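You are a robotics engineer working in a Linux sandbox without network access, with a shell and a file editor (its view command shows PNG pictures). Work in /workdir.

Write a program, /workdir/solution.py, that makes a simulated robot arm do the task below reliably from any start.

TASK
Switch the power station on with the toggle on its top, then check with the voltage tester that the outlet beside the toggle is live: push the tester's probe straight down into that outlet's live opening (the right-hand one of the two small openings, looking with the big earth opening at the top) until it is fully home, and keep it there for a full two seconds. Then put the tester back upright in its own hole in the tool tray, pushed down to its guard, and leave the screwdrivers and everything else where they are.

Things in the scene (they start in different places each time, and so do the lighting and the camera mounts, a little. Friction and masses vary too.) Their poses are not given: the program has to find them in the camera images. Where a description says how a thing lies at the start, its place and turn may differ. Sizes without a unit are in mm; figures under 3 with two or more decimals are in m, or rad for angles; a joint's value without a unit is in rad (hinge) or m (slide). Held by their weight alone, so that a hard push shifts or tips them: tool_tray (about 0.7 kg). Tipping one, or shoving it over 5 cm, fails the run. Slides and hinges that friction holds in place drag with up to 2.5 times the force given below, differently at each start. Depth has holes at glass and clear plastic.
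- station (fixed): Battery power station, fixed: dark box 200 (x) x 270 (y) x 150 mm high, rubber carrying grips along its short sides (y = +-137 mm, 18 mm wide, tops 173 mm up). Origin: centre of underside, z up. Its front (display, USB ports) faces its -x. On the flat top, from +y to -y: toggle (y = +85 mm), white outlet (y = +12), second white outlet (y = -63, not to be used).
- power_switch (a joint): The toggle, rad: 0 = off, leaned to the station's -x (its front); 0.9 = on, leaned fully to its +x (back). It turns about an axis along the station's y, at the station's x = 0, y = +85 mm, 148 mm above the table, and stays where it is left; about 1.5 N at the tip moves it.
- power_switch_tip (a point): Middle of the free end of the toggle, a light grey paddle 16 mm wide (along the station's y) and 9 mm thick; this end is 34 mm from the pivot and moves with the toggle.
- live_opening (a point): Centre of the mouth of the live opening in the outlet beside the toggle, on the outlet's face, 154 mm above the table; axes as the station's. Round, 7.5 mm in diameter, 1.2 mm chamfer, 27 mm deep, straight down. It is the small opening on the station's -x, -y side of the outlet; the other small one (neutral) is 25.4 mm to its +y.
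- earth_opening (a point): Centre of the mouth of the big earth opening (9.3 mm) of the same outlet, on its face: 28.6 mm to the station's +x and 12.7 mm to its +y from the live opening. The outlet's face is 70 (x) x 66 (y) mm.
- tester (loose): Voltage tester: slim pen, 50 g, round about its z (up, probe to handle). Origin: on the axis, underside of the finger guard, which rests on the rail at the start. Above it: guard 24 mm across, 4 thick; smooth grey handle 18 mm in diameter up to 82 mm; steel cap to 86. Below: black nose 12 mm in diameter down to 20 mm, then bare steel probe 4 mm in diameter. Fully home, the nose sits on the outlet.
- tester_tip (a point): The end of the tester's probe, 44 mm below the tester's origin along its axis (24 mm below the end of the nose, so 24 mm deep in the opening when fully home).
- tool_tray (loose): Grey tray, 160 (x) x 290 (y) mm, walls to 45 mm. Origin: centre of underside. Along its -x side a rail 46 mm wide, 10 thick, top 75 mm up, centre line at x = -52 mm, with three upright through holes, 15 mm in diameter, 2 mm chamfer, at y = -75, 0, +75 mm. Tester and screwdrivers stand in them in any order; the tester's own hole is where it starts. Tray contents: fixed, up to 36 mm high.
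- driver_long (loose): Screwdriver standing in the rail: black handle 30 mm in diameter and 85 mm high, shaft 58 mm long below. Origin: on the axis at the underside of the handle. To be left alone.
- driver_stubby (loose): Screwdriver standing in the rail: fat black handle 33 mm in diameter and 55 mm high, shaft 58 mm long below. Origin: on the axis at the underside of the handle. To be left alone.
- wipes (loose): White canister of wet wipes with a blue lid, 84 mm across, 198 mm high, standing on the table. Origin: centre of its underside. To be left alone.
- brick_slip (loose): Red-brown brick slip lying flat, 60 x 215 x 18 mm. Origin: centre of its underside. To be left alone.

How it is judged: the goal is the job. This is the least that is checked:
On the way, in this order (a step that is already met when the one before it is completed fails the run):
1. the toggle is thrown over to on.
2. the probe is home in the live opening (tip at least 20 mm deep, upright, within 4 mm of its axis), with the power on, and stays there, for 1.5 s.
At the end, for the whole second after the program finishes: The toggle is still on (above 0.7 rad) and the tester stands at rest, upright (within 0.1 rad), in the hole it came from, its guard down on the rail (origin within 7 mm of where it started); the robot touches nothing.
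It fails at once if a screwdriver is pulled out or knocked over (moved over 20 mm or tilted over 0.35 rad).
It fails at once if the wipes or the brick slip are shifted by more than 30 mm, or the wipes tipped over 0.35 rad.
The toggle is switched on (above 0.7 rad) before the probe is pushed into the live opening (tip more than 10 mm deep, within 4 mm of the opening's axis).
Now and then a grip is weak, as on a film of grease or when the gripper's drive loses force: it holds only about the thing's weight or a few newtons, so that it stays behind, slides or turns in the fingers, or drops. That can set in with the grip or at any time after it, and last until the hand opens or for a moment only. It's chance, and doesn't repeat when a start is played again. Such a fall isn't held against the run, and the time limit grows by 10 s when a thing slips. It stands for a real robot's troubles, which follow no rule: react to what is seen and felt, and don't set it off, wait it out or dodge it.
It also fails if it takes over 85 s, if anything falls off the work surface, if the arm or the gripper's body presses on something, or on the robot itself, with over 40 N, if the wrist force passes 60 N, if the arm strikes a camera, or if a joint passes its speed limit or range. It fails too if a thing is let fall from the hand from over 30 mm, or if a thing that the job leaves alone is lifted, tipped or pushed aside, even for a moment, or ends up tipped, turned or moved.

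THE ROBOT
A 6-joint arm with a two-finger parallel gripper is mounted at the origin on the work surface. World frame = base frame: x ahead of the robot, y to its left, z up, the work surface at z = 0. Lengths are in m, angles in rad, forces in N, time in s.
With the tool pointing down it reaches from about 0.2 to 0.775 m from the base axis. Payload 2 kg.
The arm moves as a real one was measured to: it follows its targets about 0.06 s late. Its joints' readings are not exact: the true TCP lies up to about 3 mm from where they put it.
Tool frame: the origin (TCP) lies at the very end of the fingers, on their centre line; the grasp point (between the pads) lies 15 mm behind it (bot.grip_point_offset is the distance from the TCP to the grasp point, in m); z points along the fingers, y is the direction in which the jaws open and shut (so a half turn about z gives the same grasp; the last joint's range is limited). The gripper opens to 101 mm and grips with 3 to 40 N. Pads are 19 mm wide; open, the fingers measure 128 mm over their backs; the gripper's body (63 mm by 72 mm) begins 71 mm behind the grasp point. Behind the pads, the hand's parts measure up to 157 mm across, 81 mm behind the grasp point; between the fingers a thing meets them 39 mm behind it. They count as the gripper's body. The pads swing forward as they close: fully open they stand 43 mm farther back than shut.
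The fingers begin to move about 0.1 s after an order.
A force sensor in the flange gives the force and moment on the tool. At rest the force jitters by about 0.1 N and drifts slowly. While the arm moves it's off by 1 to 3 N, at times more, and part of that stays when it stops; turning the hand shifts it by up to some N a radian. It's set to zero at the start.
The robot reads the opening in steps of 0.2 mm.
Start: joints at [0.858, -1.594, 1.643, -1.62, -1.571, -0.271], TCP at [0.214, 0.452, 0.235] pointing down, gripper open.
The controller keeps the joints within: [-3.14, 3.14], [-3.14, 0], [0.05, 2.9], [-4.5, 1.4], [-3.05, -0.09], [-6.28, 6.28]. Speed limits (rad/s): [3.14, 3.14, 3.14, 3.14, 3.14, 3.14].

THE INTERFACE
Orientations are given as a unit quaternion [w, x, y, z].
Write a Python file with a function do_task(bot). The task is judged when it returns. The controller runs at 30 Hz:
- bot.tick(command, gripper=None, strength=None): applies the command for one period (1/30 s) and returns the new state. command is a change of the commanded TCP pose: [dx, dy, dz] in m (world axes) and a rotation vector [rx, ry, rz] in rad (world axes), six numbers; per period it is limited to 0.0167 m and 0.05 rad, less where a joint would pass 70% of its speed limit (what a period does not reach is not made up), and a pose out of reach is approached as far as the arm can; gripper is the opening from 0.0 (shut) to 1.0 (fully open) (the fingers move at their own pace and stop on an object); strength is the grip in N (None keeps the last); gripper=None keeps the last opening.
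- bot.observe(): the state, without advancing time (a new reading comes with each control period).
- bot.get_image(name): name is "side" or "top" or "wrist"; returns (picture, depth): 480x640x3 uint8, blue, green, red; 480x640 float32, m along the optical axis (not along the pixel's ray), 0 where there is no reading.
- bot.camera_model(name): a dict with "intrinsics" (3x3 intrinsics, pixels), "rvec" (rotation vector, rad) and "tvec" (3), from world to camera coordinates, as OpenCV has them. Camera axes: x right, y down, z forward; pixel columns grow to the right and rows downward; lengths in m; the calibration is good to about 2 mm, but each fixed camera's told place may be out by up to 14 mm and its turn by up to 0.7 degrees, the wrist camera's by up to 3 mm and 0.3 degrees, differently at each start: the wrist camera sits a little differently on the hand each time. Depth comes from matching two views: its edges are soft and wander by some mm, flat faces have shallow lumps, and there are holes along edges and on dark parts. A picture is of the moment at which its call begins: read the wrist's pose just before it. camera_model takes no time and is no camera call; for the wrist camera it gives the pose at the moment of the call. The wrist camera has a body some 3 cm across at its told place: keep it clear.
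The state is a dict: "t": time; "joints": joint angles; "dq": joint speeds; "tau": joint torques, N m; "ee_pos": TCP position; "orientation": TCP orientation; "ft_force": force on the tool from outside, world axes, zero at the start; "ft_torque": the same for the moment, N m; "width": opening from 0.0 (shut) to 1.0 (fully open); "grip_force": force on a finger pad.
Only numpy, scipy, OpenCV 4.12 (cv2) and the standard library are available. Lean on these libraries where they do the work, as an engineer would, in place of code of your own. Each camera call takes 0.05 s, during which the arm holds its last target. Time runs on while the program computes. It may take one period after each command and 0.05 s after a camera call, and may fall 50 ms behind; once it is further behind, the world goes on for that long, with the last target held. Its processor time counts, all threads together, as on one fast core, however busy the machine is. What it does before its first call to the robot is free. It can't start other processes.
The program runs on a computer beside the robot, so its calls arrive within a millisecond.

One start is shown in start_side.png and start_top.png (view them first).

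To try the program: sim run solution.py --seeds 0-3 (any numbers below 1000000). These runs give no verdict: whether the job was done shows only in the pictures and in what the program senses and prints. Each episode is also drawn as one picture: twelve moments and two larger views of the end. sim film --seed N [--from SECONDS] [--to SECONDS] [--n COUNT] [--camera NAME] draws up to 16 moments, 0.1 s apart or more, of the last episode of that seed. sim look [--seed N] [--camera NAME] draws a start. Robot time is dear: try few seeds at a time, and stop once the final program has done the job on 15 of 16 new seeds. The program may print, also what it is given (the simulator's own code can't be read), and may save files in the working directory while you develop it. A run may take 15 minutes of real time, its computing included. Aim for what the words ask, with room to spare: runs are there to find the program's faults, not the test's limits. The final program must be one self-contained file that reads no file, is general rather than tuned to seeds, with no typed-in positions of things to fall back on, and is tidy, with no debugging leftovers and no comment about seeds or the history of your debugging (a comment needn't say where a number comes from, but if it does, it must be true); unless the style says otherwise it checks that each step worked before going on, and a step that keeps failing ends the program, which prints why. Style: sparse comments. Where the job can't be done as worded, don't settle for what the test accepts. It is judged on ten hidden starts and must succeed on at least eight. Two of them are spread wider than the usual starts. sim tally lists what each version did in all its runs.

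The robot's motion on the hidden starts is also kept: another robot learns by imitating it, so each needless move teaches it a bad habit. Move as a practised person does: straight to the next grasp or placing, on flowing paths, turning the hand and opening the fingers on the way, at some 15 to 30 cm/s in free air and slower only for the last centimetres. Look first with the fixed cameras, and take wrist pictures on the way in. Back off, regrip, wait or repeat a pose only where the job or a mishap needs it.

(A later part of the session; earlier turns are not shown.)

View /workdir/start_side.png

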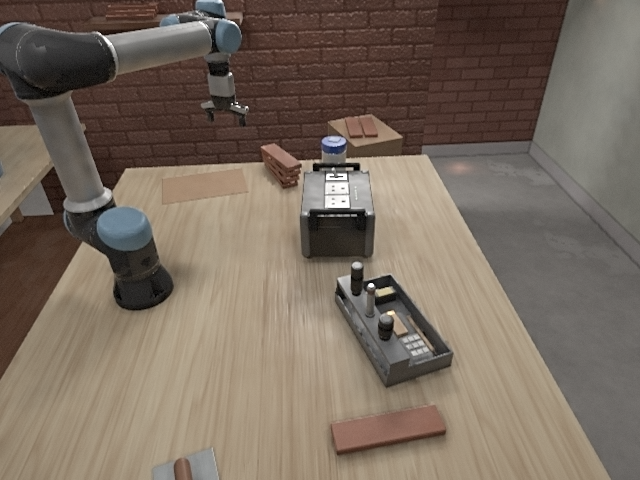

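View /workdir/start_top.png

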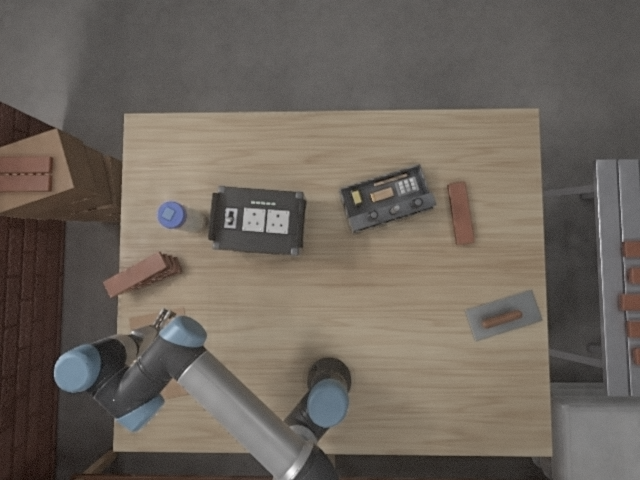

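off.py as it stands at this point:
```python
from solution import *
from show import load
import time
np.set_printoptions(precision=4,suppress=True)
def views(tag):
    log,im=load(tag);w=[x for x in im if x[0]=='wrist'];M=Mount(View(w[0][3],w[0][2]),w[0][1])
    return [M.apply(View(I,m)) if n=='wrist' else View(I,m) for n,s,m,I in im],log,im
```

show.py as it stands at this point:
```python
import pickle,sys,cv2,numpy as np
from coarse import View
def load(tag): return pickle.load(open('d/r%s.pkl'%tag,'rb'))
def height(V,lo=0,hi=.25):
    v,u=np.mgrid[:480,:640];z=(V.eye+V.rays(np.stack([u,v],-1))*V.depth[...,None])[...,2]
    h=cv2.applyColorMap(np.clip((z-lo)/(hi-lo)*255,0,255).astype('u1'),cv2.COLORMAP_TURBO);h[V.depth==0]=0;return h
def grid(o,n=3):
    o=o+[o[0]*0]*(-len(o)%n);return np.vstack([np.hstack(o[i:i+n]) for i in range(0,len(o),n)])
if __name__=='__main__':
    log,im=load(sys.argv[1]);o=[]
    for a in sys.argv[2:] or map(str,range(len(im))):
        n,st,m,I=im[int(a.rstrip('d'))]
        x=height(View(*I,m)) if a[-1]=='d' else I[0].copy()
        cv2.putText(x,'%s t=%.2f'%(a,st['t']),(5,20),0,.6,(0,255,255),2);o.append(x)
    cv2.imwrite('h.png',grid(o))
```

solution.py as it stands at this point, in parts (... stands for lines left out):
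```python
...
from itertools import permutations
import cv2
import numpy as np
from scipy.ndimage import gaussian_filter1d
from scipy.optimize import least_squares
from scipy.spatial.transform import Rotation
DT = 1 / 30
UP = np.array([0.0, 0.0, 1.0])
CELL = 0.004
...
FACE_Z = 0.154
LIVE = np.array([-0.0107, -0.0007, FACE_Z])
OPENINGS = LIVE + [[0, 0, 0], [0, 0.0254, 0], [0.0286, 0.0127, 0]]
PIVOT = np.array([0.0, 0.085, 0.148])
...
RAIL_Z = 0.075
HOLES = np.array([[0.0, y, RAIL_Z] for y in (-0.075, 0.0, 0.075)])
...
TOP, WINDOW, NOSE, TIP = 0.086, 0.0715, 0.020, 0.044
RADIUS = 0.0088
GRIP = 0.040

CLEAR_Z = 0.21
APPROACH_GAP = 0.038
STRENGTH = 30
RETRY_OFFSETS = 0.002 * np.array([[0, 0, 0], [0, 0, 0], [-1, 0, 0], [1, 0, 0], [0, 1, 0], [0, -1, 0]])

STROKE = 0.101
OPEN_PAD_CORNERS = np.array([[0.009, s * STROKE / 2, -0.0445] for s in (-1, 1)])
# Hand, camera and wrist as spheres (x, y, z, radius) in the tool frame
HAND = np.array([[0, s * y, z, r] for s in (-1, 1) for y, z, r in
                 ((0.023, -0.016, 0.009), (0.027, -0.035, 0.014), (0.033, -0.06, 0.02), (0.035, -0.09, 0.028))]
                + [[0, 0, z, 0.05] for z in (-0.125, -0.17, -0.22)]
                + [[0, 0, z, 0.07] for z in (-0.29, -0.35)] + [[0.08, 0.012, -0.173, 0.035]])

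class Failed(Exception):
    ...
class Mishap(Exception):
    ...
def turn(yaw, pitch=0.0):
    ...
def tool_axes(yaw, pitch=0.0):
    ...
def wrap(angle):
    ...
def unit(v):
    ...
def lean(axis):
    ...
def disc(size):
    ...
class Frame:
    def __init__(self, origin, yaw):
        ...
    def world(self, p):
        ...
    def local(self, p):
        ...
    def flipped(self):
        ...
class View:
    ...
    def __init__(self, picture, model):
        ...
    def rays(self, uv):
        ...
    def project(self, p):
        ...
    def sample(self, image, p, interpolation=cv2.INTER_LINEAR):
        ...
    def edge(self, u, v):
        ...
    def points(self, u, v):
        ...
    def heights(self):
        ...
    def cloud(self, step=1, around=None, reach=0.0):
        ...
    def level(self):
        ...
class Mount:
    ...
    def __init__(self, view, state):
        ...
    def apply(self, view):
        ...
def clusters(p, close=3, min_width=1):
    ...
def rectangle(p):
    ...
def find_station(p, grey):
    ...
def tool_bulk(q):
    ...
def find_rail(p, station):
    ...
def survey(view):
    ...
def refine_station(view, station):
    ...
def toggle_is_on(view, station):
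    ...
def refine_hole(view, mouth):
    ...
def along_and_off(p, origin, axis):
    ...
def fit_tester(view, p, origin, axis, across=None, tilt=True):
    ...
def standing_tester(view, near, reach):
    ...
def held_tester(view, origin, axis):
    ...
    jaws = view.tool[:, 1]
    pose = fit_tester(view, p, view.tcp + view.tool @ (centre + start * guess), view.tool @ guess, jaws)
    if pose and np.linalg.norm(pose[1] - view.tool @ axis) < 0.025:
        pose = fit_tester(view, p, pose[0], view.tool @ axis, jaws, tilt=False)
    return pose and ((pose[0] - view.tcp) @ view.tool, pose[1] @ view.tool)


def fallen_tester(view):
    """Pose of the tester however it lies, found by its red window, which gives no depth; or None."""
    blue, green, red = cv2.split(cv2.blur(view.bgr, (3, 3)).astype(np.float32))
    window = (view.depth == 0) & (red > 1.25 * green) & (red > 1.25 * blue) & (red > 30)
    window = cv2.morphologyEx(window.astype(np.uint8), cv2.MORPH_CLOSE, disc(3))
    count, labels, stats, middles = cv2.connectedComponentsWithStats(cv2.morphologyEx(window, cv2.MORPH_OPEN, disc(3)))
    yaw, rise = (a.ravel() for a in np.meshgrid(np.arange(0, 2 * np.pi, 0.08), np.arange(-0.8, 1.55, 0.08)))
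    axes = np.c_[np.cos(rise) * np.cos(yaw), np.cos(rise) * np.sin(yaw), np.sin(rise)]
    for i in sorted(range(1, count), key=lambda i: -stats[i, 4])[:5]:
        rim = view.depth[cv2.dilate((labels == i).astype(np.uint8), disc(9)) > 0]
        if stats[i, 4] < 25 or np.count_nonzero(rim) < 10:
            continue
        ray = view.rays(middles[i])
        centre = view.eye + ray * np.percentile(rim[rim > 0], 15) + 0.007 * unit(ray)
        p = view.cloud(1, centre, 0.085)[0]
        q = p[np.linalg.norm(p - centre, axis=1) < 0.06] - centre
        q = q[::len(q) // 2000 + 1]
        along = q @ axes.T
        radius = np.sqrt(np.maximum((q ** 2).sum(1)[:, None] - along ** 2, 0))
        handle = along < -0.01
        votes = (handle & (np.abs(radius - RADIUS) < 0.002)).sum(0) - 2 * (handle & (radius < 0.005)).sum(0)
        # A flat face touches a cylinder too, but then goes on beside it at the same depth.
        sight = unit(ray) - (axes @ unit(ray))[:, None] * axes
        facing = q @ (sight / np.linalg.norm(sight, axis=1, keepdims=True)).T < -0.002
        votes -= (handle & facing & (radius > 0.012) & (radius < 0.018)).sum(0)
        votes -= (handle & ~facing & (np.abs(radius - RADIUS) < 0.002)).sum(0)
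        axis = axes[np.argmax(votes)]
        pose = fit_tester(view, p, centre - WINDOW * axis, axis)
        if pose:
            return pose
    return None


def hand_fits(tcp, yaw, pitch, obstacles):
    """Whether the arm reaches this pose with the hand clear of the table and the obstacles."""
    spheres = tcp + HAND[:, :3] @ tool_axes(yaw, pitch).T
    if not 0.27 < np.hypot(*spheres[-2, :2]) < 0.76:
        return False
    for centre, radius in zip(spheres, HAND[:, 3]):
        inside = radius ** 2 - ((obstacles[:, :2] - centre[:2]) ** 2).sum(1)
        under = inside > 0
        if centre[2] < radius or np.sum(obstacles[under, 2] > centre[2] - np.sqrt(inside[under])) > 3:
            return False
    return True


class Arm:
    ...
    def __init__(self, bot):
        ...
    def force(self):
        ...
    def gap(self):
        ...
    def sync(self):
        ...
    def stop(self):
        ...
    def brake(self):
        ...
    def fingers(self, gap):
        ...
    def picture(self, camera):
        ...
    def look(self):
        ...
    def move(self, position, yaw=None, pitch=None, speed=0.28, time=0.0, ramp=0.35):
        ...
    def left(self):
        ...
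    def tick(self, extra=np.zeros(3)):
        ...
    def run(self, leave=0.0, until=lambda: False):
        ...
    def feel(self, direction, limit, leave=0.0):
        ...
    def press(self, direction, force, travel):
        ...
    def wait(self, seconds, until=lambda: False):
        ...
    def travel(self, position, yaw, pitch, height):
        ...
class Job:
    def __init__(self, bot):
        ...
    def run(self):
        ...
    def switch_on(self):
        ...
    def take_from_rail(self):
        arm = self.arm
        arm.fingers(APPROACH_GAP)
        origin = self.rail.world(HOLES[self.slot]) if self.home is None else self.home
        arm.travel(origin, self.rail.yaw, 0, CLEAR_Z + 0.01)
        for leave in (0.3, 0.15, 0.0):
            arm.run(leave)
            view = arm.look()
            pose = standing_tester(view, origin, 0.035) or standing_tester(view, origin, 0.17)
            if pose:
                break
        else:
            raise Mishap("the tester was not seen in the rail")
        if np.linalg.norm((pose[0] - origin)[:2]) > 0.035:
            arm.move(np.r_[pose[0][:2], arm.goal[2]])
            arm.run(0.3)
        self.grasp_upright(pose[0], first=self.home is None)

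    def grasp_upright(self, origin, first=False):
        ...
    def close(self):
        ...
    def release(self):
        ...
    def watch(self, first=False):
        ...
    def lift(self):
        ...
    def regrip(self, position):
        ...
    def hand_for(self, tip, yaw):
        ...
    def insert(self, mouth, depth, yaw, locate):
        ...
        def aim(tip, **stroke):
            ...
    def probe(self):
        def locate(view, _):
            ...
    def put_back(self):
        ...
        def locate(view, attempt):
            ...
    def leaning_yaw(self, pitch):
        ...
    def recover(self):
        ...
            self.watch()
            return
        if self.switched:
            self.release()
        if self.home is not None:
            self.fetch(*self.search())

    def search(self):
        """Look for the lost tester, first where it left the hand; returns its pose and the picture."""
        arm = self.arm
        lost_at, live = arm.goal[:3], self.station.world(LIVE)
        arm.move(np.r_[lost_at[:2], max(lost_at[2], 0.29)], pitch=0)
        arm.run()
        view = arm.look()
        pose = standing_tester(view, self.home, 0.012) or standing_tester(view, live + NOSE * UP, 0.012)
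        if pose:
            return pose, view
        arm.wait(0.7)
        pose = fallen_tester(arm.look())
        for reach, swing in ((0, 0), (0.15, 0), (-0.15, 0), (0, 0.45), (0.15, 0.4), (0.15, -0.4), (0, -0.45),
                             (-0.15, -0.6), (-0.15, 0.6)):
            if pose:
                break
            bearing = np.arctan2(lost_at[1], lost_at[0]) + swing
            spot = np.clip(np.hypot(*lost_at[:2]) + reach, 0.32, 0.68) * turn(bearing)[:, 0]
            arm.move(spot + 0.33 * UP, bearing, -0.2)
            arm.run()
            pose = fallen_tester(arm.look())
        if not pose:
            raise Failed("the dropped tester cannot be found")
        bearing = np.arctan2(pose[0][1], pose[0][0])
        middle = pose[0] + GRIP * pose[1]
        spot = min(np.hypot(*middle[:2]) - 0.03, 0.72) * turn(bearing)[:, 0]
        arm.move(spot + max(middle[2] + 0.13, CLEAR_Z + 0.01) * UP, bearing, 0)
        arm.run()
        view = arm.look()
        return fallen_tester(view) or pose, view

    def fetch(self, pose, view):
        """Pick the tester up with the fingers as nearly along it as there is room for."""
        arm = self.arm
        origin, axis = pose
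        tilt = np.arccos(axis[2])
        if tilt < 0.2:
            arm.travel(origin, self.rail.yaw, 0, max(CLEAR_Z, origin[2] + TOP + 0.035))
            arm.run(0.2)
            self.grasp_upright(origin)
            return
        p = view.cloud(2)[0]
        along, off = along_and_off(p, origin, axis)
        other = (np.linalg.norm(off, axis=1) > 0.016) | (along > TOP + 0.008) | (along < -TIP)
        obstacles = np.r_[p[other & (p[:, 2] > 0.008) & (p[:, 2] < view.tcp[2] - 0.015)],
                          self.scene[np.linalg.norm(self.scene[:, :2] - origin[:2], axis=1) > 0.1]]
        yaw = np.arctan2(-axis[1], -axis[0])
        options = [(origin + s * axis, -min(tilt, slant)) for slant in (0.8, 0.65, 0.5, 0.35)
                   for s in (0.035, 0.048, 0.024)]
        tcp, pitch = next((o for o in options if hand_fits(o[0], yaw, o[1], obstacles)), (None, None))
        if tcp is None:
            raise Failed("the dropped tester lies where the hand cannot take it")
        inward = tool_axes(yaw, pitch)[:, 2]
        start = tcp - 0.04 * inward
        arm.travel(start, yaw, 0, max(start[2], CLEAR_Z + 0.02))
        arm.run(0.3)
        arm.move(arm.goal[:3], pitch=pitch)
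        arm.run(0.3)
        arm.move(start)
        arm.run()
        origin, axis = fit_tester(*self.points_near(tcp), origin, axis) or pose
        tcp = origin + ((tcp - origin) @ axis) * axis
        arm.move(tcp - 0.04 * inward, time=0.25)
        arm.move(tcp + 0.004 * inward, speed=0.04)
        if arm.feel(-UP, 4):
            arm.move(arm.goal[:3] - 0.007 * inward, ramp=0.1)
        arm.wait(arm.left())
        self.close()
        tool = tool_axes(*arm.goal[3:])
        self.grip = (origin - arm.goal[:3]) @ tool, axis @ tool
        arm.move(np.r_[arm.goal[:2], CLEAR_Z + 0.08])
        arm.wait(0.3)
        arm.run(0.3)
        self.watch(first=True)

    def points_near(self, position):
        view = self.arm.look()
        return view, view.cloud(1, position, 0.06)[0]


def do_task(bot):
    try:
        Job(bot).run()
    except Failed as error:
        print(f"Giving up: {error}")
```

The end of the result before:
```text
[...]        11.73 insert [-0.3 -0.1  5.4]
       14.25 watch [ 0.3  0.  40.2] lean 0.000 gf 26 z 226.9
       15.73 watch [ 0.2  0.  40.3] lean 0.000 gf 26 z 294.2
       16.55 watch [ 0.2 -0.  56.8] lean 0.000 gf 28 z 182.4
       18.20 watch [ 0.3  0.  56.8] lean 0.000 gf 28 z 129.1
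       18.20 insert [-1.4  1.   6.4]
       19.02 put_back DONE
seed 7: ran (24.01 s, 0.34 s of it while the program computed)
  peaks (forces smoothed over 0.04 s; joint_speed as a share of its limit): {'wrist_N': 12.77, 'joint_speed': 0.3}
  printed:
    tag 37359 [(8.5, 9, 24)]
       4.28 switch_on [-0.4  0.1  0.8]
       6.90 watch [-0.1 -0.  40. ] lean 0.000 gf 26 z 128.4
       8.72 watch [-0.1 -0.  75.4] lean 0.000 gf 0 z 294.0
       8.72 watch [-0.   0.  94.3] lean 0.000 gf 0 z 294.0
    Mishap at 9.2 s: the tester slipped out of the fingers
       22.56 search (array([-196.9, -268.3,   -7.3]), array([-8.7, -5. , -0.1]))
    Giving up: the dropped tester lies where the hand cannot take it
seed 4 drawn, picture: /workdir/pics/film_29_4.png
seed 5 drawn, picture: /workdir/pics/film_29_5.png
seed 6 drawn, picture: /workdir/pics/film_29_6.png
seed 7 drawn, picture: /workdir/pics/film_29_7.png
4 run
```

```bash
cd /workdir; python3 - <<'E'
from off import *
from show import grid
o=[]
for t,t0 in (('53839',8.6),('46737',15.2),('37359',9.2)):
    V,log,im=views(t)
    for v,x in list(zip(V,im)):
        if x[1]['t']>t0:
            b=v.bgr.copy();p=fallen_tester(v)
            if p: cv2.line(b,*[tuple(v.project(p[0]+s*p[1]).astype(int)) for s in (0,TOP)],(0,255,0))
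            cv2.putText(b,'%s %d'%(t,V.index(v)),(5,20),0,.7,(0,255,255),2);o.append(cv2.resize(b,(480,360),interpolation=cv2.INTER_AREA))
cv2.imwrite('h.png',grid(o,4))
E
```

View /workdir/h.png

View /workdir/pics/film_29_4.png

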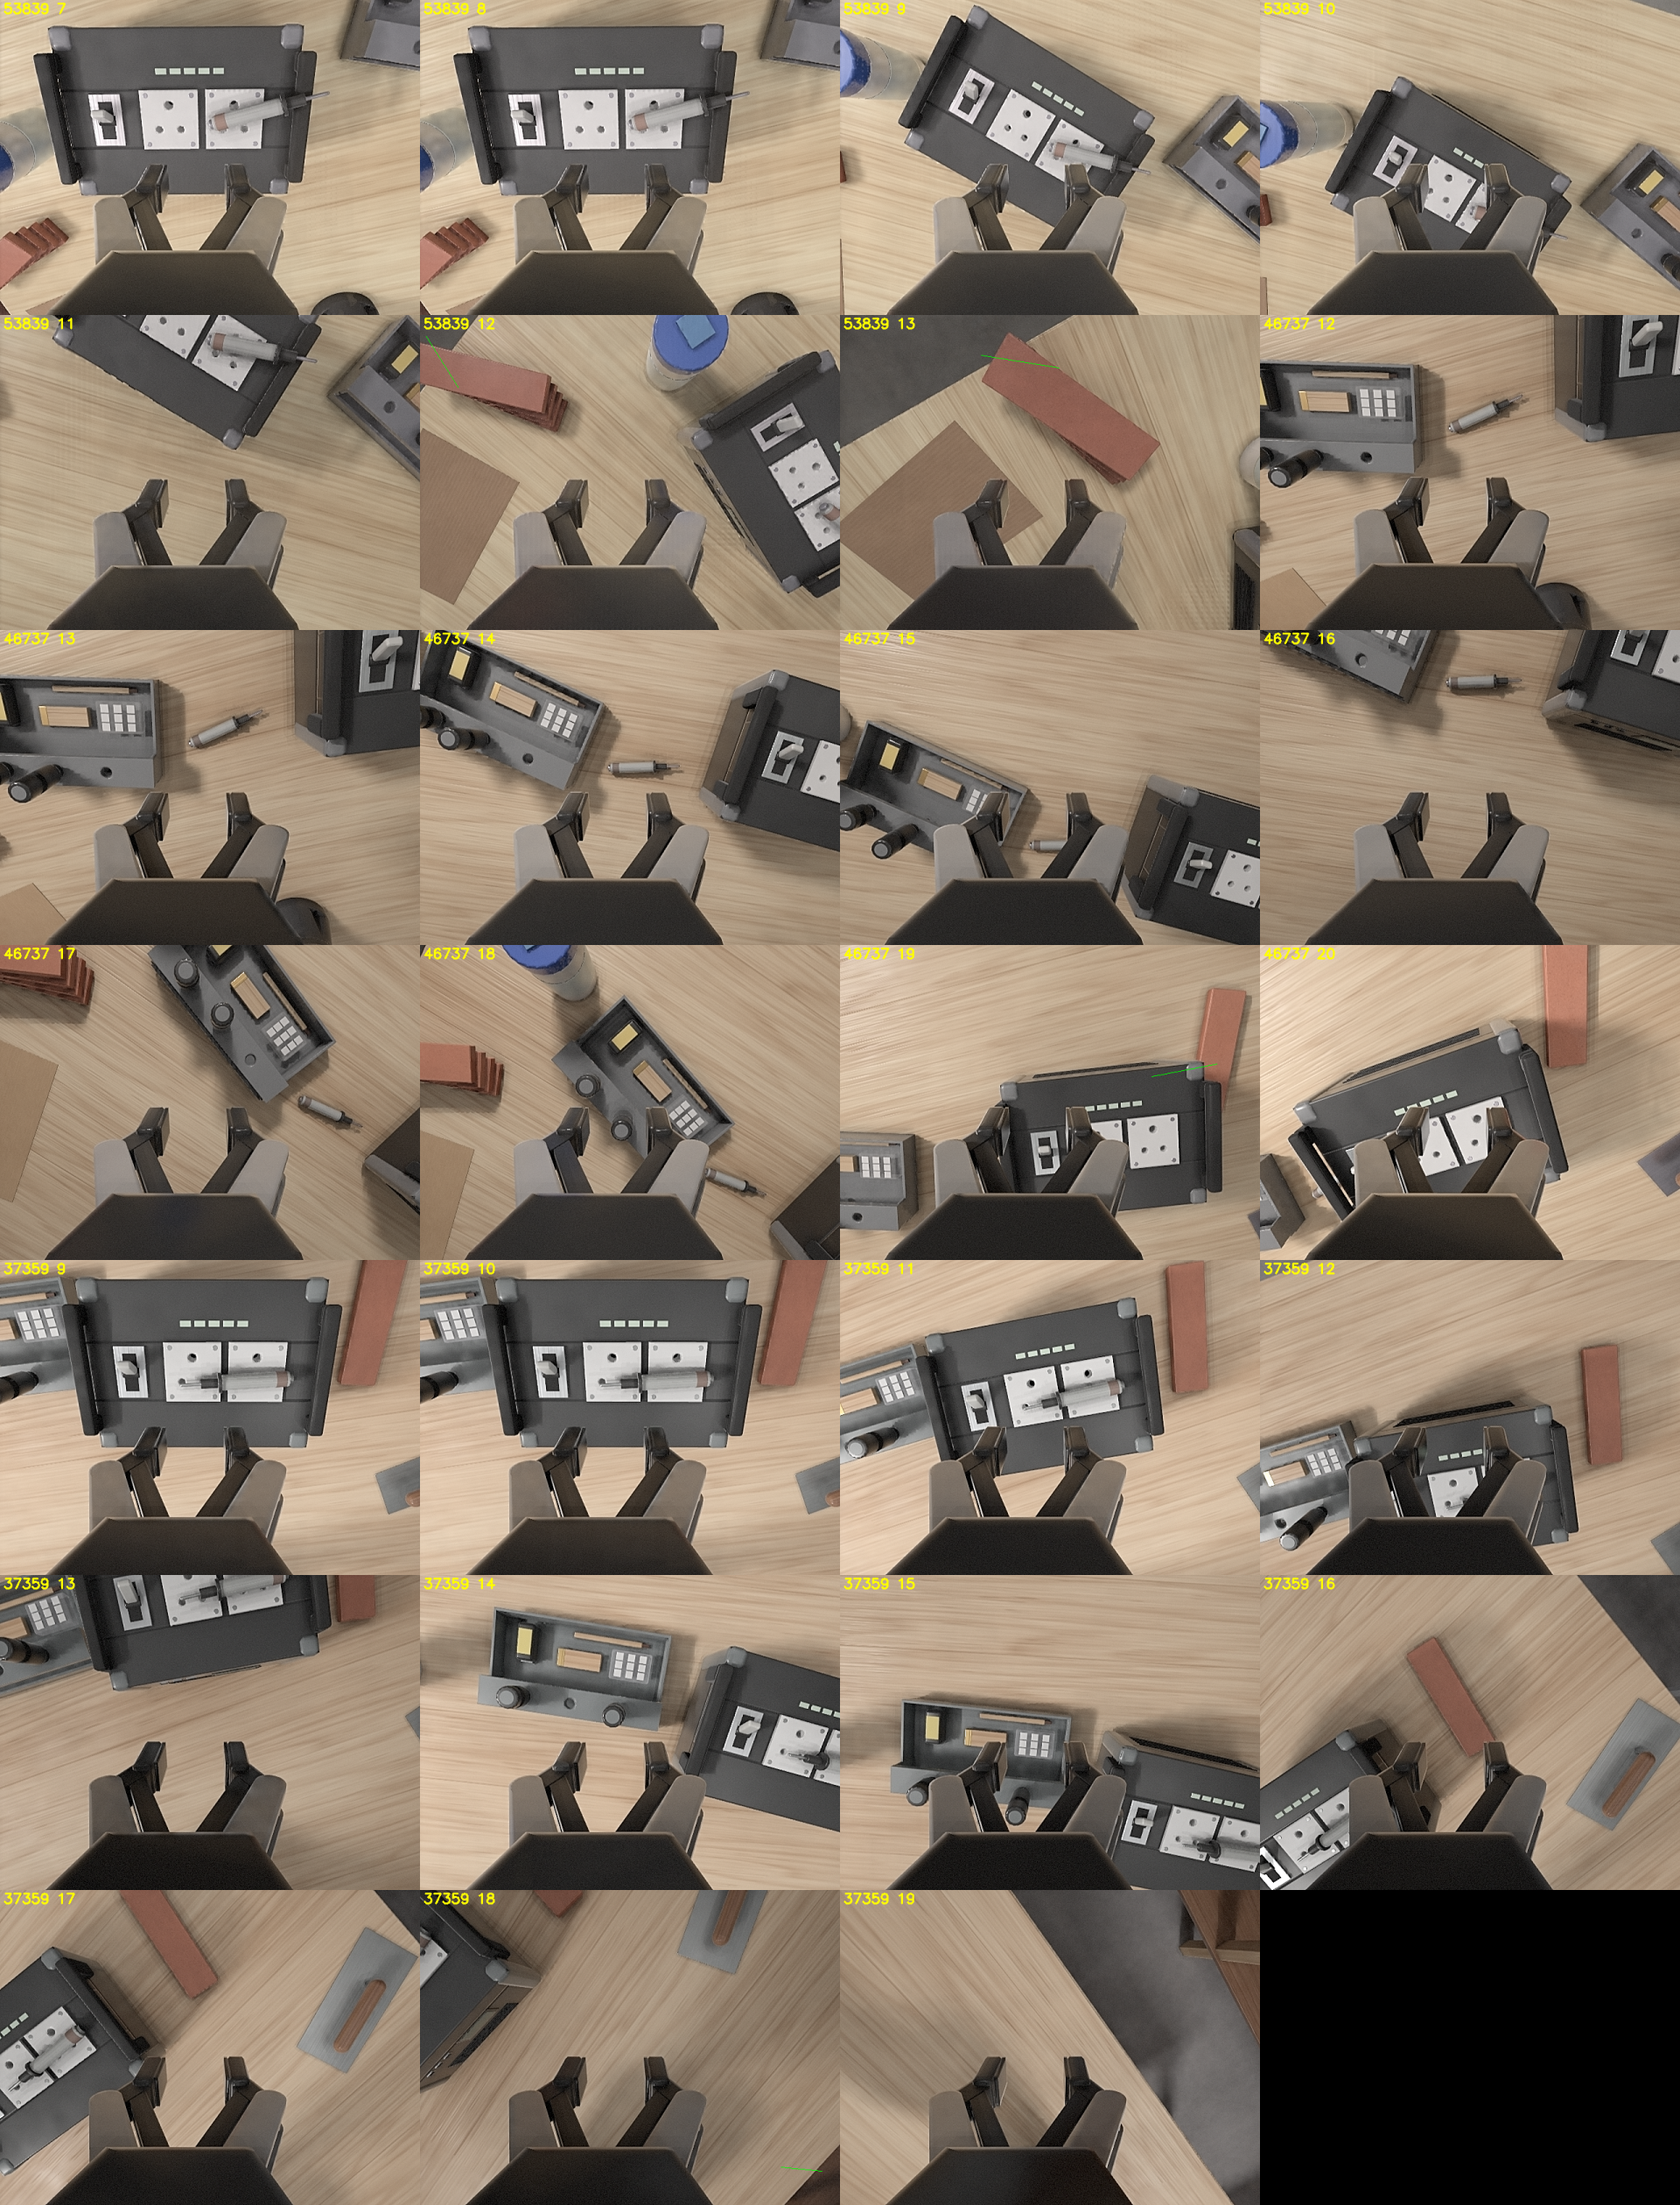

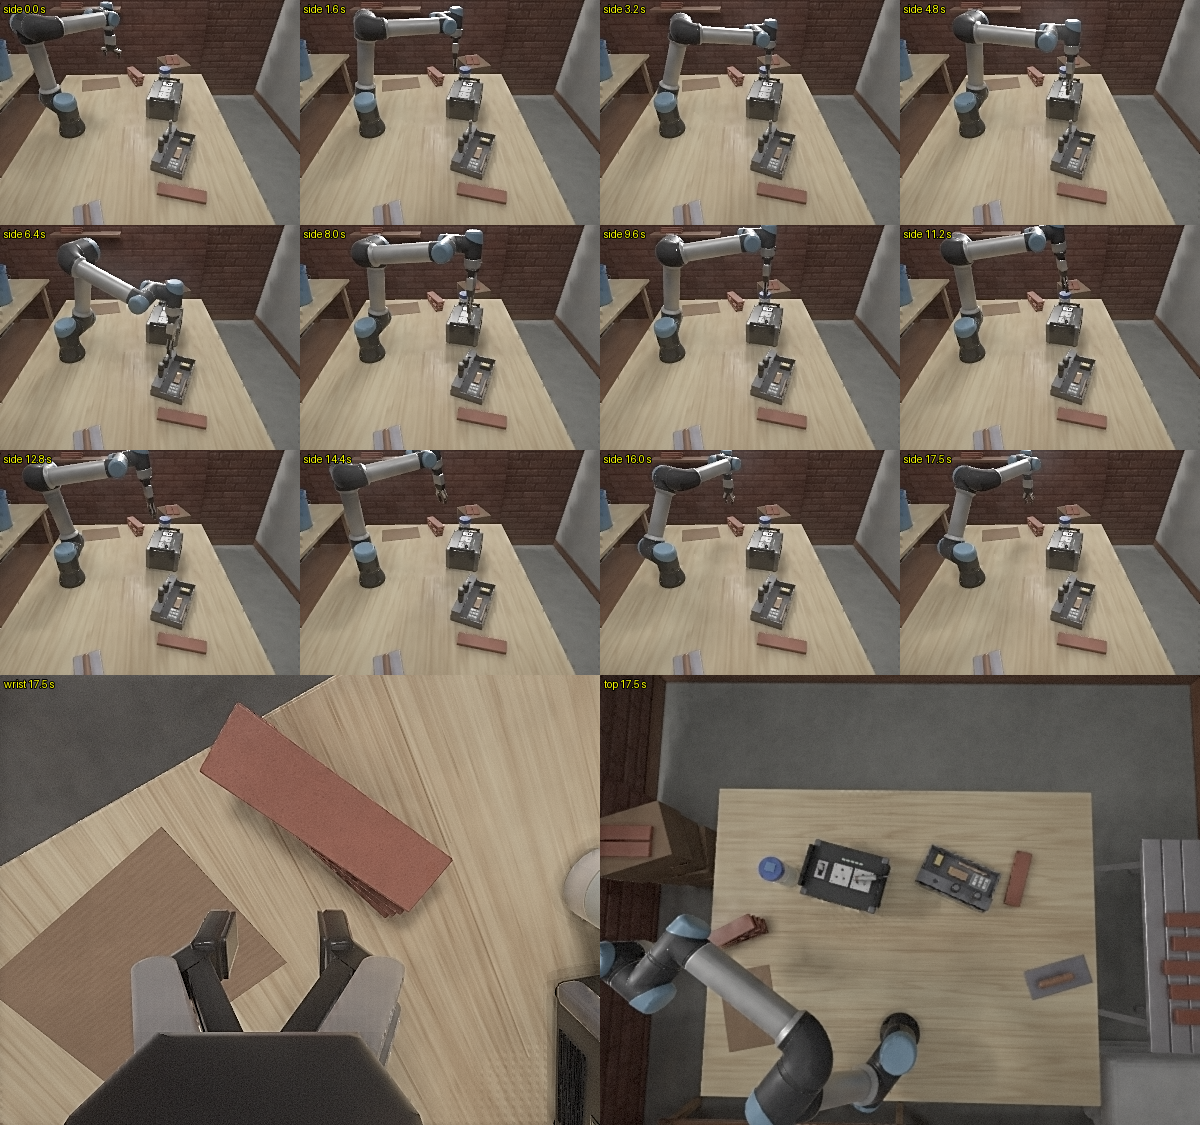

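```bash
cd /workdir; mkdir -p keep; cp d/r53839.pkl d/rA.pkl; cp d/r46737.pkl d/rB.pkl; cp d/r37359.pkl d/rC.pkl; python3 - <<'E'
from off import *
from show import grid,height
o=[]
for t,i,c,lo in (('A',8,(290,125),.14),('B',13,(260,115),-.01),('C',10,(300,135),.14)):
    V,log,im=views(t);v=V[i];x,y=c[0]-80,c[1]-60
    z=lambda I:cv2.resize(I[y:y+120,x:x+160],(640,480),interpolation=0)
    o+=[z(v.bgr),z(height(v,lo,lo+.05))]
    m=cv2.morphologyEx((v.depth==0).astype('u1'),cv2.MORPH_OPEN,disc(5));o.append(np.dstack([m*255]*3))
    n,l,s,mid=cv2.connectedComponentsWithStats(m)
    for k in range(1,n):
        if abs(mid[k]-c).max()<70: print(t,s[k],v.bgr[l==k].mean(0))
cv2.imwrite('h.png',grid(o,3))
E
```

View /workdir/h.png

```text
A [327 173  12   7  45] [ 98.7333 105.5556 124.5111]
```

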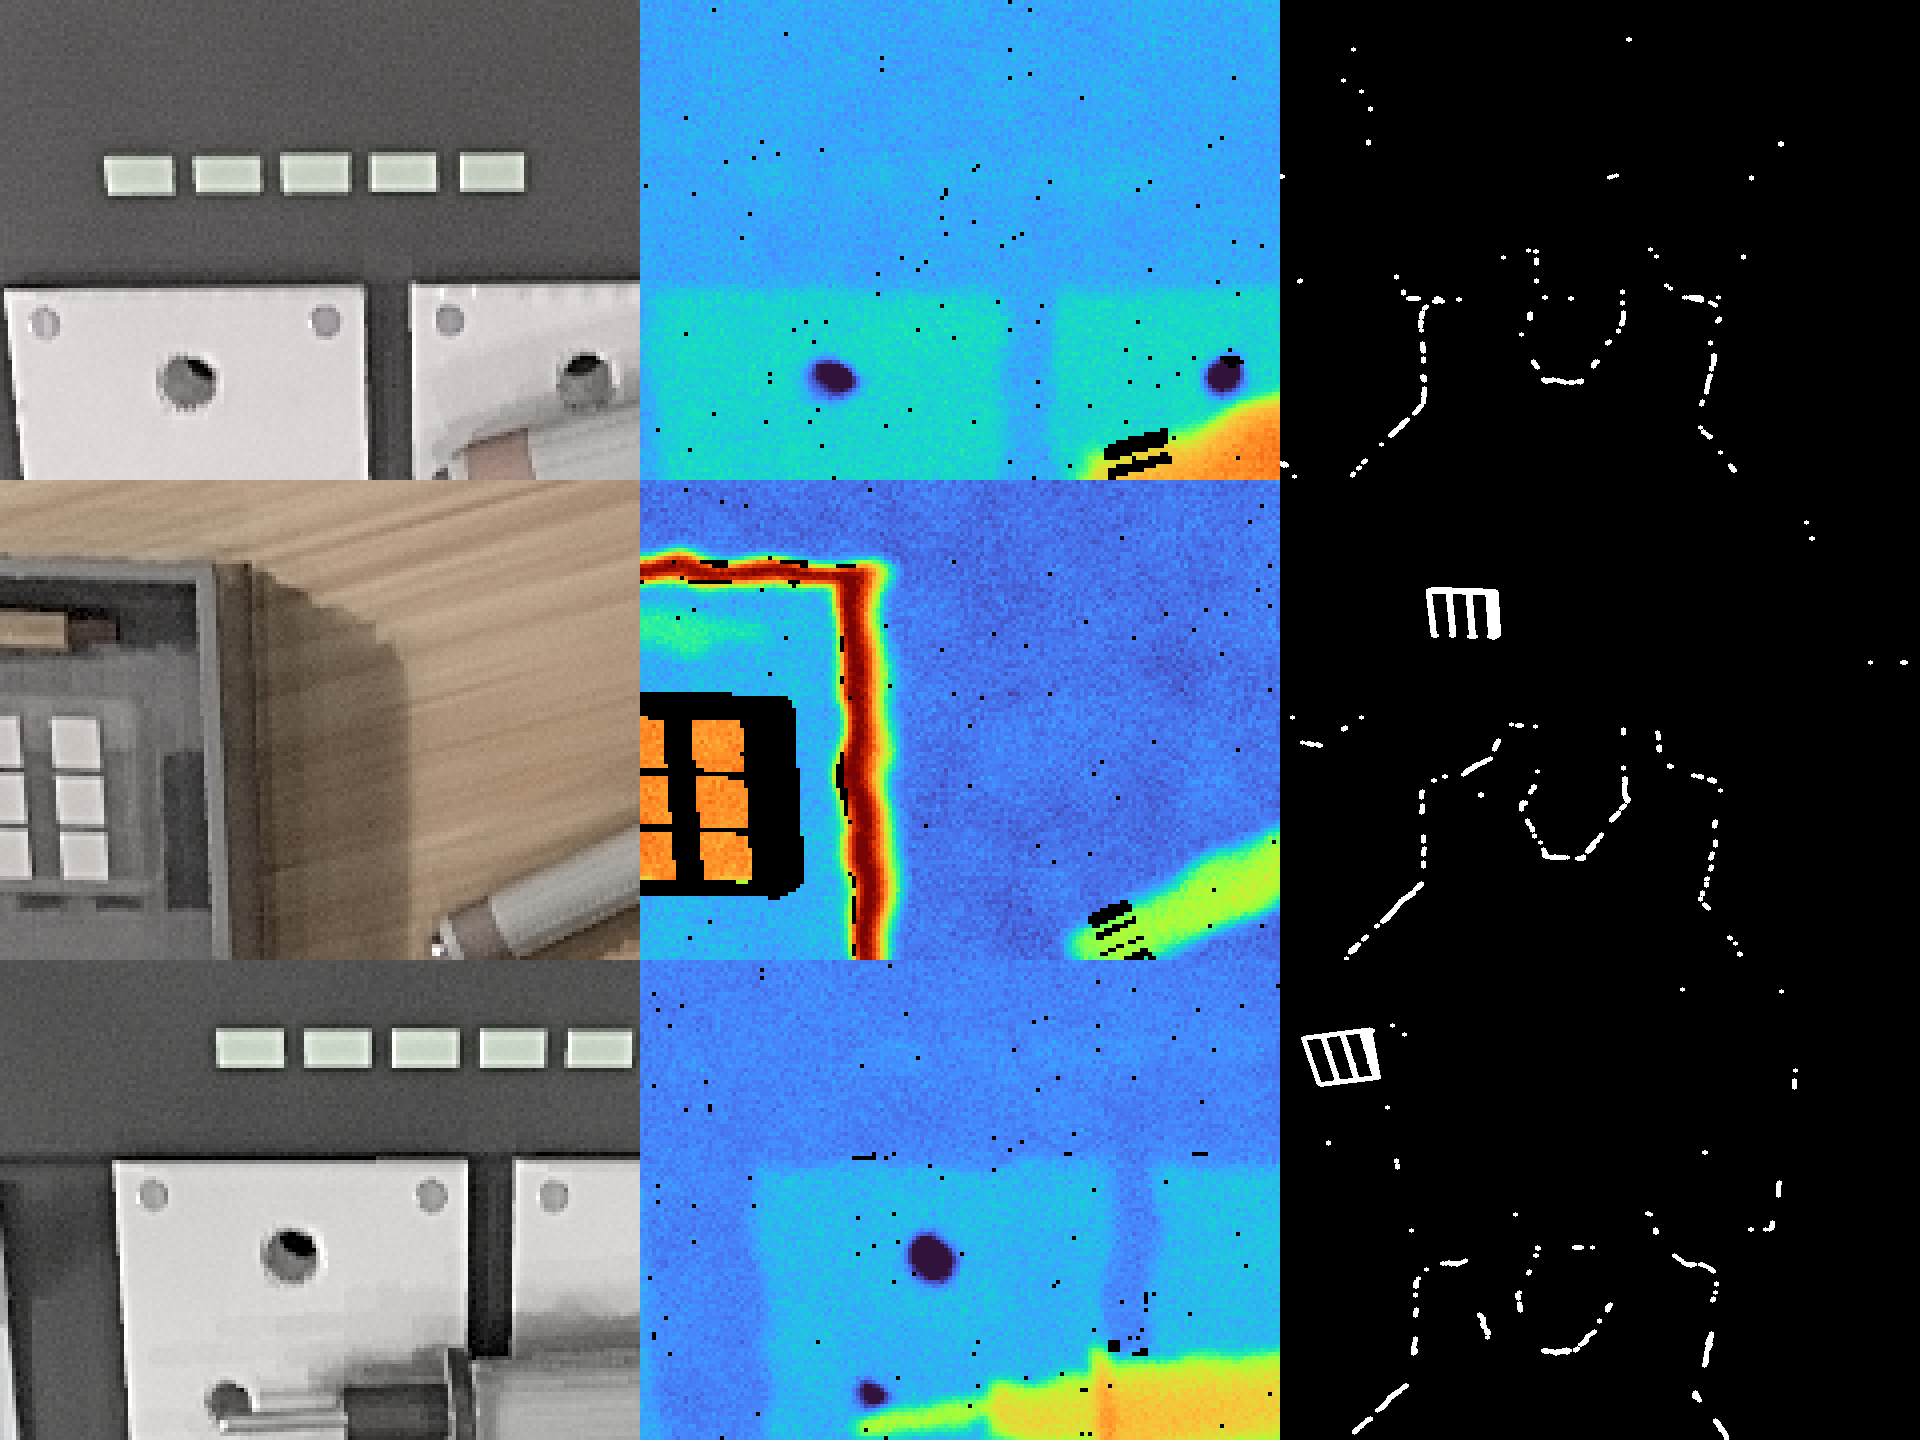

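```bash
cd /workdir; python3 - <<'E'
s=open('solution.py').read()
a=s.index("def fallen_tester");b=s.index("def hand_fits")
s=s[:a]+'''def likeness(view, window, axes):
    """For each axis, from 0 to 1, how well a tester with its window at `window` explains the picture."""
    sight = unit(window - view.eye)
    side = np.cross(axes, sight)
    side /= np.linalg.norm(side, axis=1, keepdims=True)
    front = np.cross(axes, side)

    def at(along, aside, ahead):
        return window + (np.array(along)[:, None, None] - WINDOW) * axes + aside * side + ahead * front

    def beyond(p):
        return view.sample(view.depth, p, cv2.INTER_NEAREST) - (p - view.eye) @ view.R[:, 2]

    along = np.linspace(0.01, 0.06, 8)
    ridge = at(along, 0, RADIUS)
    on_skin = np.exp(-(beyond(ridge) / 0.004) ** 2).mean(0)
    slim = [(beyond(at(along, aside, RADIUS)) > 0.006).mean(0) for aside in (-0.013, 0.013)]
    colour = view.sample(view.bgr, ridge).astype(float)
    neutral = (np.ptp(colour, axis=2) < 0.2 * colour.max(2)).mean(0)
    nose = view.sample(view.grey, at([-0.008, -0.015], 0, 0.004)).min(0)
    return on_skin * neutral * (0.2 + 0.4 * sum(slim)) * np.where(nose < 0.8 * colour.mean((0, 2)), 1, 0.5)


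def fallen_tester(view):
    """Pose of the tester however it lies, starting from its pink window, which lacks depth; or None."""
    blue, green, red = cv2.split(cv2.blur(view.bgr, (3, 3)).astype(np.float32))
    pink = (view.depth == 0) & (red - green > 0.07 * green) & (red - green > green - blue)
    pink = cv2.morphologyEx(cv2.morphologyEx(pink.astype(np.uint8), cv2.MORPH_CLOSE, disc(7)), cv2.MORPH_OPEN, disc(3))
    count, labels, stats, middles = cv2.connectedComponentsWithStats(pink)
    yaw, rise = (a.ravel() for a in np.meshgrid(np.arange(0, 2 * np.pi, 0.06), np.arange(-0.9, 1.5, 0.06)))
    axes = np.c_[np.cos(rise) * np.cos(yaw), np.cos(rise) * np.sin(yaw), np.sin(rise)]
    spots = [i for i in range(1, count) if stats[i, 4] > 12 and stats[i, 2:4].max() < 50]
    best, found = 0.45, None
    for i in sorted(spots, key=lambda i: -stats[i, 4])[:12]:
        rim = view.depth[(cv2.dilate((labels == i).astype(np.uint8), disc(9)) > 0) & (view.depth > 0)]
        if len(rim) < 10:
            continue
        ray = view.rays(middles[i])
        window = view.eye + ray * np.percentile(rim, 15) + RADIUS * unit(ray)
        scores = likeness(view, window, axes)
        axis = axes[np.argmax(scores)]
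        if scores.max() > 0.3:
            pose = fit_tester(view, view.cloud(1, window, 0.085)[0], window - WINDOW * axis, axis)
            score = likeness(view, pose[0] + WINDOW * pose[1], pose[1][None])[0] if pose else 0
            if score > best:
                best, found = score, pose
    return found


'''+s[b:]
open('solution.py','w').write(s)
E
cat > ft.py <<'E'
from off import *
import sys
for t in sys.argv[1:]:
    V,log,im=views(t)
    for i,v in enumerate(V):
        if v.tool is None or i<7: continue
        t0=time.time();p=fallen_tester(v)
        print(t,i,im[i][1]['t'],p,p and likeness(v,p[0]+WINDOW*p[1],p[1][None]),round(time.time()-t0,2))
E
python3 ft.py A B C
```

```text
A 7 9.4833 (array([0.5701, 0.0837, 0.1774]), array([-0.0577,  0.9831, -0.1735])) [0.9926] 0.34
A 8 10.2333 (array([0.5706, 0.0845, 0.1775]), array([-0.0731,  0.9815, -0.1767])) [0.9758] 0.18
A 9 11.25 (array([0.5693, 0.0814, 0.1783]), array([-0.0511,  0.9831, -0.1757])) [0.7807] 0.11
A 10 11.9333 (array([0.6104, 0.3301, 0.1652]), array([ 0.9745, -0.2244,  0.0029])) [0.4709] 0.08
A 11 13.1833 (array([0.5689, 0.0834, 0.1783]), array([-0.0776,  0.9821, -0.1714])) [0.9789] 0.26
A 12 14.5667 None None 0.3
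A 13 16.1167 None None 0.4
B 7 7.45 None None 0.1
B 8 9.6333 (array([ 0.4914, -0.1556,  0.2539]), array([-0.0126, -0.0056,  0.9999])) [0.5958] 0.46
B 9 10.05 (array([ 0.4922, -0.2321,  0.3008]), array([0.018 , 0.0138, 0.9997])) [0.5531] 0.45
B 10 11.4 (array([ 0.4893, -0.0685,  0.1618]), array([ 0.9927, -0.1207,  0.0049])) [0.8073] 0.39
B 11 13.9167 (array([ 0.5841, -0.2857,  0.1385]), array([-0.0882, -0.9944,  0.0581])) [0.5175] 0.34
B 12 16.1667 (array([0.4646, 0.0274, 0.0102]), array([-0.163 ,  0.984 , -0.0717])) [0.9774] 0.19
B 13 16.9167 (array([0.4648, 0.0276, 0.0095]), array([-0.161 ,  0.9854, -0.0553])) [0.9916] 0.31
B 14 17.8 (array([0.4668, 0.0257, 0.0088]), array([-0.1876,  0.9811, -0.0479])) [0.9318] 0.24
B 15 18.75 (array([0.5963, 0.0952, 0.4511]), array([ 0.1554, -0.5384, -0.8283])) [0.4797] 0.28
B 16 20.2333 (array([0.4652, 0.0255, 0.009 ]), array([-0.1434,  0.9889, -0.0385])) [0.947] 0.45
B 17 21.4833 (array([0.4692, 0.0249, 0.0087]), array([-0.199 ,  0.9797, -0.0227])) [0.9152] 0.62
B 18 22.4333 (array([0.5148, 0.3125, 0.4395]), array([ 0.3932, -0.3464, -0.8517])) [0.6016] 0.41
B 19 24.5833 (array([ 0.5846, -0.2876,  0.1382]), array([-0.0536, -0.9974,  0.0482])) [0.4831] 0.36
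B 20 25.6917 (array([ 0.5225, -0.0723,  0.1613]), array([ 0.9932, -0.1163, -0.0034])) [0.88] 0.21
C 7 8.7167 (array([ 0.5592, -0.3209,  0.1635]), array([-0.9916,  0.1289, -0.0133])) [0.9323] 0.33
C 8 8.7667 (array([ 0.4906, -0.3087,  0.1633]), array([ 0.9796, -0.201 , -0.0004])) [0.4645] 0.25
C 9 10.0833 (array([ 0.513 , -0.1949,  0.164 ]), array([-0.1031, -0.9943, -0.0287])) [0.9729] 0.25
C 10 10.8333 (array([ 0.5129, -0.1964,  0.164 ]), array([-0.0998, -0.9945, -0.0311])) [0.9557] 0.35
C 11 11.45 (array([ 0.5123, -0.1945,  0.1644]), array([-0.1059, -0.9937, -0.0355])) [0.9407] 0.47
C 12 12.3667 (array([ 0.6193, -0.2677,  0.37  ]), array([0.0012, 0.5714, 0.8206])) [0.6486] 0.81
C 13 13.8167 (array([ 0.5123, -0.1955,  0.164 ]), array([-0.0774, -0.9968, -0.0209])) [0.6256] 0.29
C 14 15.1333 (array([0.5179, 0.0769, 0.4352]), array([ 0.1185,  0.4694, -0.875 ])) [0.5123] 0.29
C 15 16.05 (array([ 0.6723, -0.0004,  0.3727]), array([-0.1709,  0.3966,  0.902 ])) [0.8524] 0.77
C 16 18.3667 (array([ 0.53  , -0.4155,  0.3702]), array([-0.3425, -0.1453,  0.9282])) [0.7138] 0.6
C 17 19.4667 None None 0.32
C 18 20.4833 (array([ 0.5117, -0.3127,  0.1615]), array([-0.9888,  0.1479,  0.0204])) [0.8037] 0.29
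C 19 22.5583 None None 0.29
```

```bash
cd /workdir; python3 - <<'E'
s=open('solution.py').read()
s=s.replace('''    return on_skin * neutral * (0.2 + 0.4 * sum(slim)) * np.where(nose < 0.8 * colour.mean((0, 2)), 1, 0.5)
''','''    handle = colour.mean((0, 2))
    shading = (nose < 0.8 * handle) & (handle > 0.6 * np.median(view.grey))
    return on_skin * neutral * (0.2 + 0.4 * sum(slim)) * np.where(shading, 1, 0.5)
''').replace("best, found = 0.45, None","best, found = 0.65, None")
s=s.replace('''    pink = cv2.morphologyEx(cv2.morphologyEx(pink.astype(np.uint8), cv2.MORPH_CLOSE, disc(7)), cv2.MORPH_OPEN, disc(3))
''','''    hand = cv2.dilate(((view.depth > 0) & (view.heights() > 0.24)).astype(np.uint8), disc(13))
    pink = cv2.morphologyEx((pink & (hand == 0)).astype(np.uint8), cv2.MORPH_CLOSE, disc(7))
    pink = cv2.morphologyEx(pink, cv2.MORPH_OPEN, disc(3))
''')
a=s.index("    def search");b=s.index("    def fetch")
s=s[:a]+'''    def search(self):
        """Look for the lost tester, first where it left the hand; returns its pose and the picture."""
        arm = self.arm
        lost_at = arm.goal[:3]
        arm.move(np.r_[lost_at[:2], max(lost_at[2], 0.29)], pitch=0, time=0.8)
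        arm.run()
        view = arm.look()
        pose = (standing_tester(view, self.home, 0.012)
                or standing_tester(view, self.station.world(LIVE) + NOSE * UP, 0.04) or fallen_tester(view))
        for reach, swing in SEARCH_PATH:
            if pose:
                break
            bearing = np.arctan2(lost_at[1], lost_at[0]) + swing
            spot = np.clip(np.hypot(*lost_at[:2]) + reach, 0.32, 0.68) * turn(bearing)[:, 0]
            arm.travel(spot, bearing, -0.2, 0.33)
            arm.run()
            view = arm.look()
            pose = standing_tester(view, self.home, 0.012) or fallen_tester(view)
        if not pose:
            raise Failed("the dropped tester cannot be found")
        return pose, view

'''+s[b:]
s=s.replace("STROKE = 0.101\n",'''# Viewpoints around the place of a drop: (further out in m, swing about the base in rad)
SEARCH_PATH = [(-0.08, 0), (-0.08, 0.4), (0.1, 0.35), (0.1, 0), (0.1, -0.35), (-0.08, -0.4), (-0.2, 0)]

STROKE = 0.101
''')
s=s.replace('''        origin, axis = fit_tester(*self.points_near(tcp), origin, axis) or pose
''','''        view = arm.look()
        pose = fit_tester(view, view.cloud(1, tcp, 0.06)[0], origin, axis)
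        if not pose:
            raise Mishap("the dropped tester has rolled away")
        origin, axis = pose
''')
a=s.index("    def points_near");b=s.index("def do_task")
s=s[:a].rstrip()+"\n\n\n"+s[b:]
open('solution.py','w').write(s)
E
python3 ft.py A B C | grep -v None; cat solution.py rec.py > dev.py; sim run dev.py --seeds 4,5,7
```

```text
A 7 9.4833 (array([0.5701, 0.0837, 0.1774]), array([-0.0577,  0.9831, -0.1735])) [0.9926] 0.13
A 8 10.2333 (array([0.5706, 0.0845, 0.1775]), array([-0.0731,  0.9815, -0.1767])) [0.9758] 0.18
A 9 11.25 (array([0.5693, 0.0814, 0.1783]), array([-0.0511,  0.9831, -0.1757])) [0.7807] 0.1
A 11 13.1833 (array([0.5689, 0.0834, 0.1783]), array([-0.0776,  0.9821, -0.1714])) [0.9789] 0.12
B 11 13.9167 (array([ 0.4418, -0.3368,  0.1629]), array([ 0.9889, -0.1483, -0.0084])) [0.9887] 0.3
B 12 16.1667 (array([0.4646, 0.0274, 0.0102]), array([-0.163 ,  0.984 , -0.0717])) [0.9774] 0.05
B 13 16.9167 (array([0.4648, 0.0276, 0.0095]), array([-0.161 ,  0.9854, -0.0553])) [0.9916] 0.05
B 14 17.8 (array([0.4668, 0.0257, 0.0088]), array([-0.1876,  0.9811, -0.0479])) [0.9318] 0.09
B 16 20.2333 (array([0.4652, 0.0255, 0.009 ]), array([-0.1434,  0.9889, -0.0385])) [0.947] 0.1
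B 17 21.4833 (array([0.4692, 0.0249, 0.0087]), array([-0.199 ,  0.9797, -0.0227])) [0.9152] 0.07
B 18 22.4333 (array([0.4702, 0.0223, 0.0079]), array([-0.2564,  0.9664, -0.0201])) [0.9584] 0.14
C 9 10.0833 (array([ 0.513 , -0.1949,  0.164 ]), array([-0.1031, -0.9943, -0.0287])) [0.9729] 0.29
C 10 10.8333 (array([ 0.5129, -0.1964,  0.164 ]), array([-0.0998, -0.9945, -0.0311])) [0.9557] 0.3
C 11 11.45 (array([ 0.5123, -0.1945,  0.1644]), array([-0.1059, -0.9937, -0.0355])) [0.9407] 0.28
C 17 19.4667 (array([ 0.5098, -0.1919,  0.1638]), array([-0.0895, -0.9951, -0.0431])) [0.971] 0.23
seed 4: ran (11.63 s, 0.2 s of it while the program computed)
  peaks (forces smoothed over 0.04 s; joint_speed as a share of its limit): {'wrist_N': 11.09, 'joint_speed': 0.22}
  printed:
    tag 53839 [(8.0, 9, 24)]
       3.65 switch_on [-0.8 -0.7 -2.3]
       6.83 watch [ 0.2 -0.  41. ] lean -0.000 gf 26 z 130.3
    Mishap at 8.6 s: the tester slipped out of the fingers
       10.08 search (array([569.9,  84.4, 177.3]), array([-0.5,  9.8, -1.7]))
    Giving up: the dropped tester lies where the hand cannot take it
seed 5: ran (18.27 s, 0.16 s of it while the program computed)
  peaks (forces smoothed over 0.04 s; joint_speed as a share of its limit): {'wrist_N': 11.95, 'joint_speed': 0.24}
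  printed:
    tag 46737 [(14.7, 9, 24)]
       4.22 switch_on [-2.5 -1.4 -1.5]
       7.45 watch [-0.1 -0.  39.7] lean 0.000 gf 26 z 128.0
       9.63 watch [ 0.1  0.  39.8] lean 0.000 gf 26 z 293.7
       10.05 watch [ 0.1  0.  39.9] lean 0.000 gf 26 z 260.5
       11.40 watch [ 0.   0.  39.9] lean 0.000 gf 27 z 211.5
       11.40 insert [-0.4  1.1  5.1]
       13.92 watch [ 0.  -0.  39.8] lean 0.000 gf 26 z 226.5
    Mishap at 15.2 s: the tester slipped out of the fingers
       16.77 search (array([465.2,  27.7,   9.9]), array([-1.9,  9.8, -0.6]))
    Giving up: the dropped tester lies where the hand cannot take it
seed 7: ran (39.97 s, 0.25 s of it while the program computed)
  peaks (forces smoothed over 0.04 s; joint_speed as a share of its limit): {'wrist_N': 12.77, 'joint_speed': 0.69}
  printed:
    tag 37359 [(8.5, 9, 24)]
       4.28 switch_on [-0.4  0.1  0.8]
       6.90 watch [-0.1 -0.  40. ] lean 0.000 gf 26 z 128.4
       8.72 watch [-0.1 -0.  75.4] lean 0.000 gf 0 z 294.0
       8.72 watch [-0.   0.  94.3] lean 0.000 gf 0 z 294.0
    Mishap at 9.2 s: the tester slipped out of the fingers
       10.68 search (array([ 512.6, -195.7,  164.2]), array([-1. , -9.9, -0.3]))
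       16.27 watch [25.8 -0.  20.5] lean 0.812 gf 27 z 255.9
       19.05 watch [25.8  0.  20.5] lean 0.812 gf 27 z 293.0
       19.87 watch [25.9 -0.  20.4] lean 0.812 gf 27 z 175.3
       21.42 watch [25.8 -0.  20.4] lean 0.812 gf 28 z 107.7
       21.42 insert [0.3 0.2 4.4]
       23.00 put_back DONE
       27.85 watch [-0.8  0.  39.5] lean 0.000 gf 26 z 128.4
       29.67 watch [-0.7  0.  39.6] lean 0.000 gf 26 z 293.5
       30.08 watch [-0.6  0.  39.5] lean 0.000 gf 26 z 260.9
       31.43 watch [-0.6 -0.  39.5] lean 0.000 gf 27 z 212.2
       31.43 insert [-0.9  0.6  5. ]
       33.95 watch [-0.8  0.  39.5] lean 0.000 gf 26 z 227.2
       35.40 watch [-0.6  0.  39.5] lean 0.000 gf 26 z 293.5
       36.22 watch [-0.9  0.  39.5] lean 0.000 gf 26 z 182.0
       37.80 watch [-0.7  0.  39.5] lean 0.000 gf 27 z 113.1
       37.80 insert [-1.1  0.3  5.9]
       38.62 put_back DONE
seed 4 drawn, picture: /workdir/pics/film_32_4.png
seed 5 drawn, picture: /workdir/pics/film_32_5.png
seed 7 drawn, picture: /workdir/pics/film_32_7.png
3 run
```

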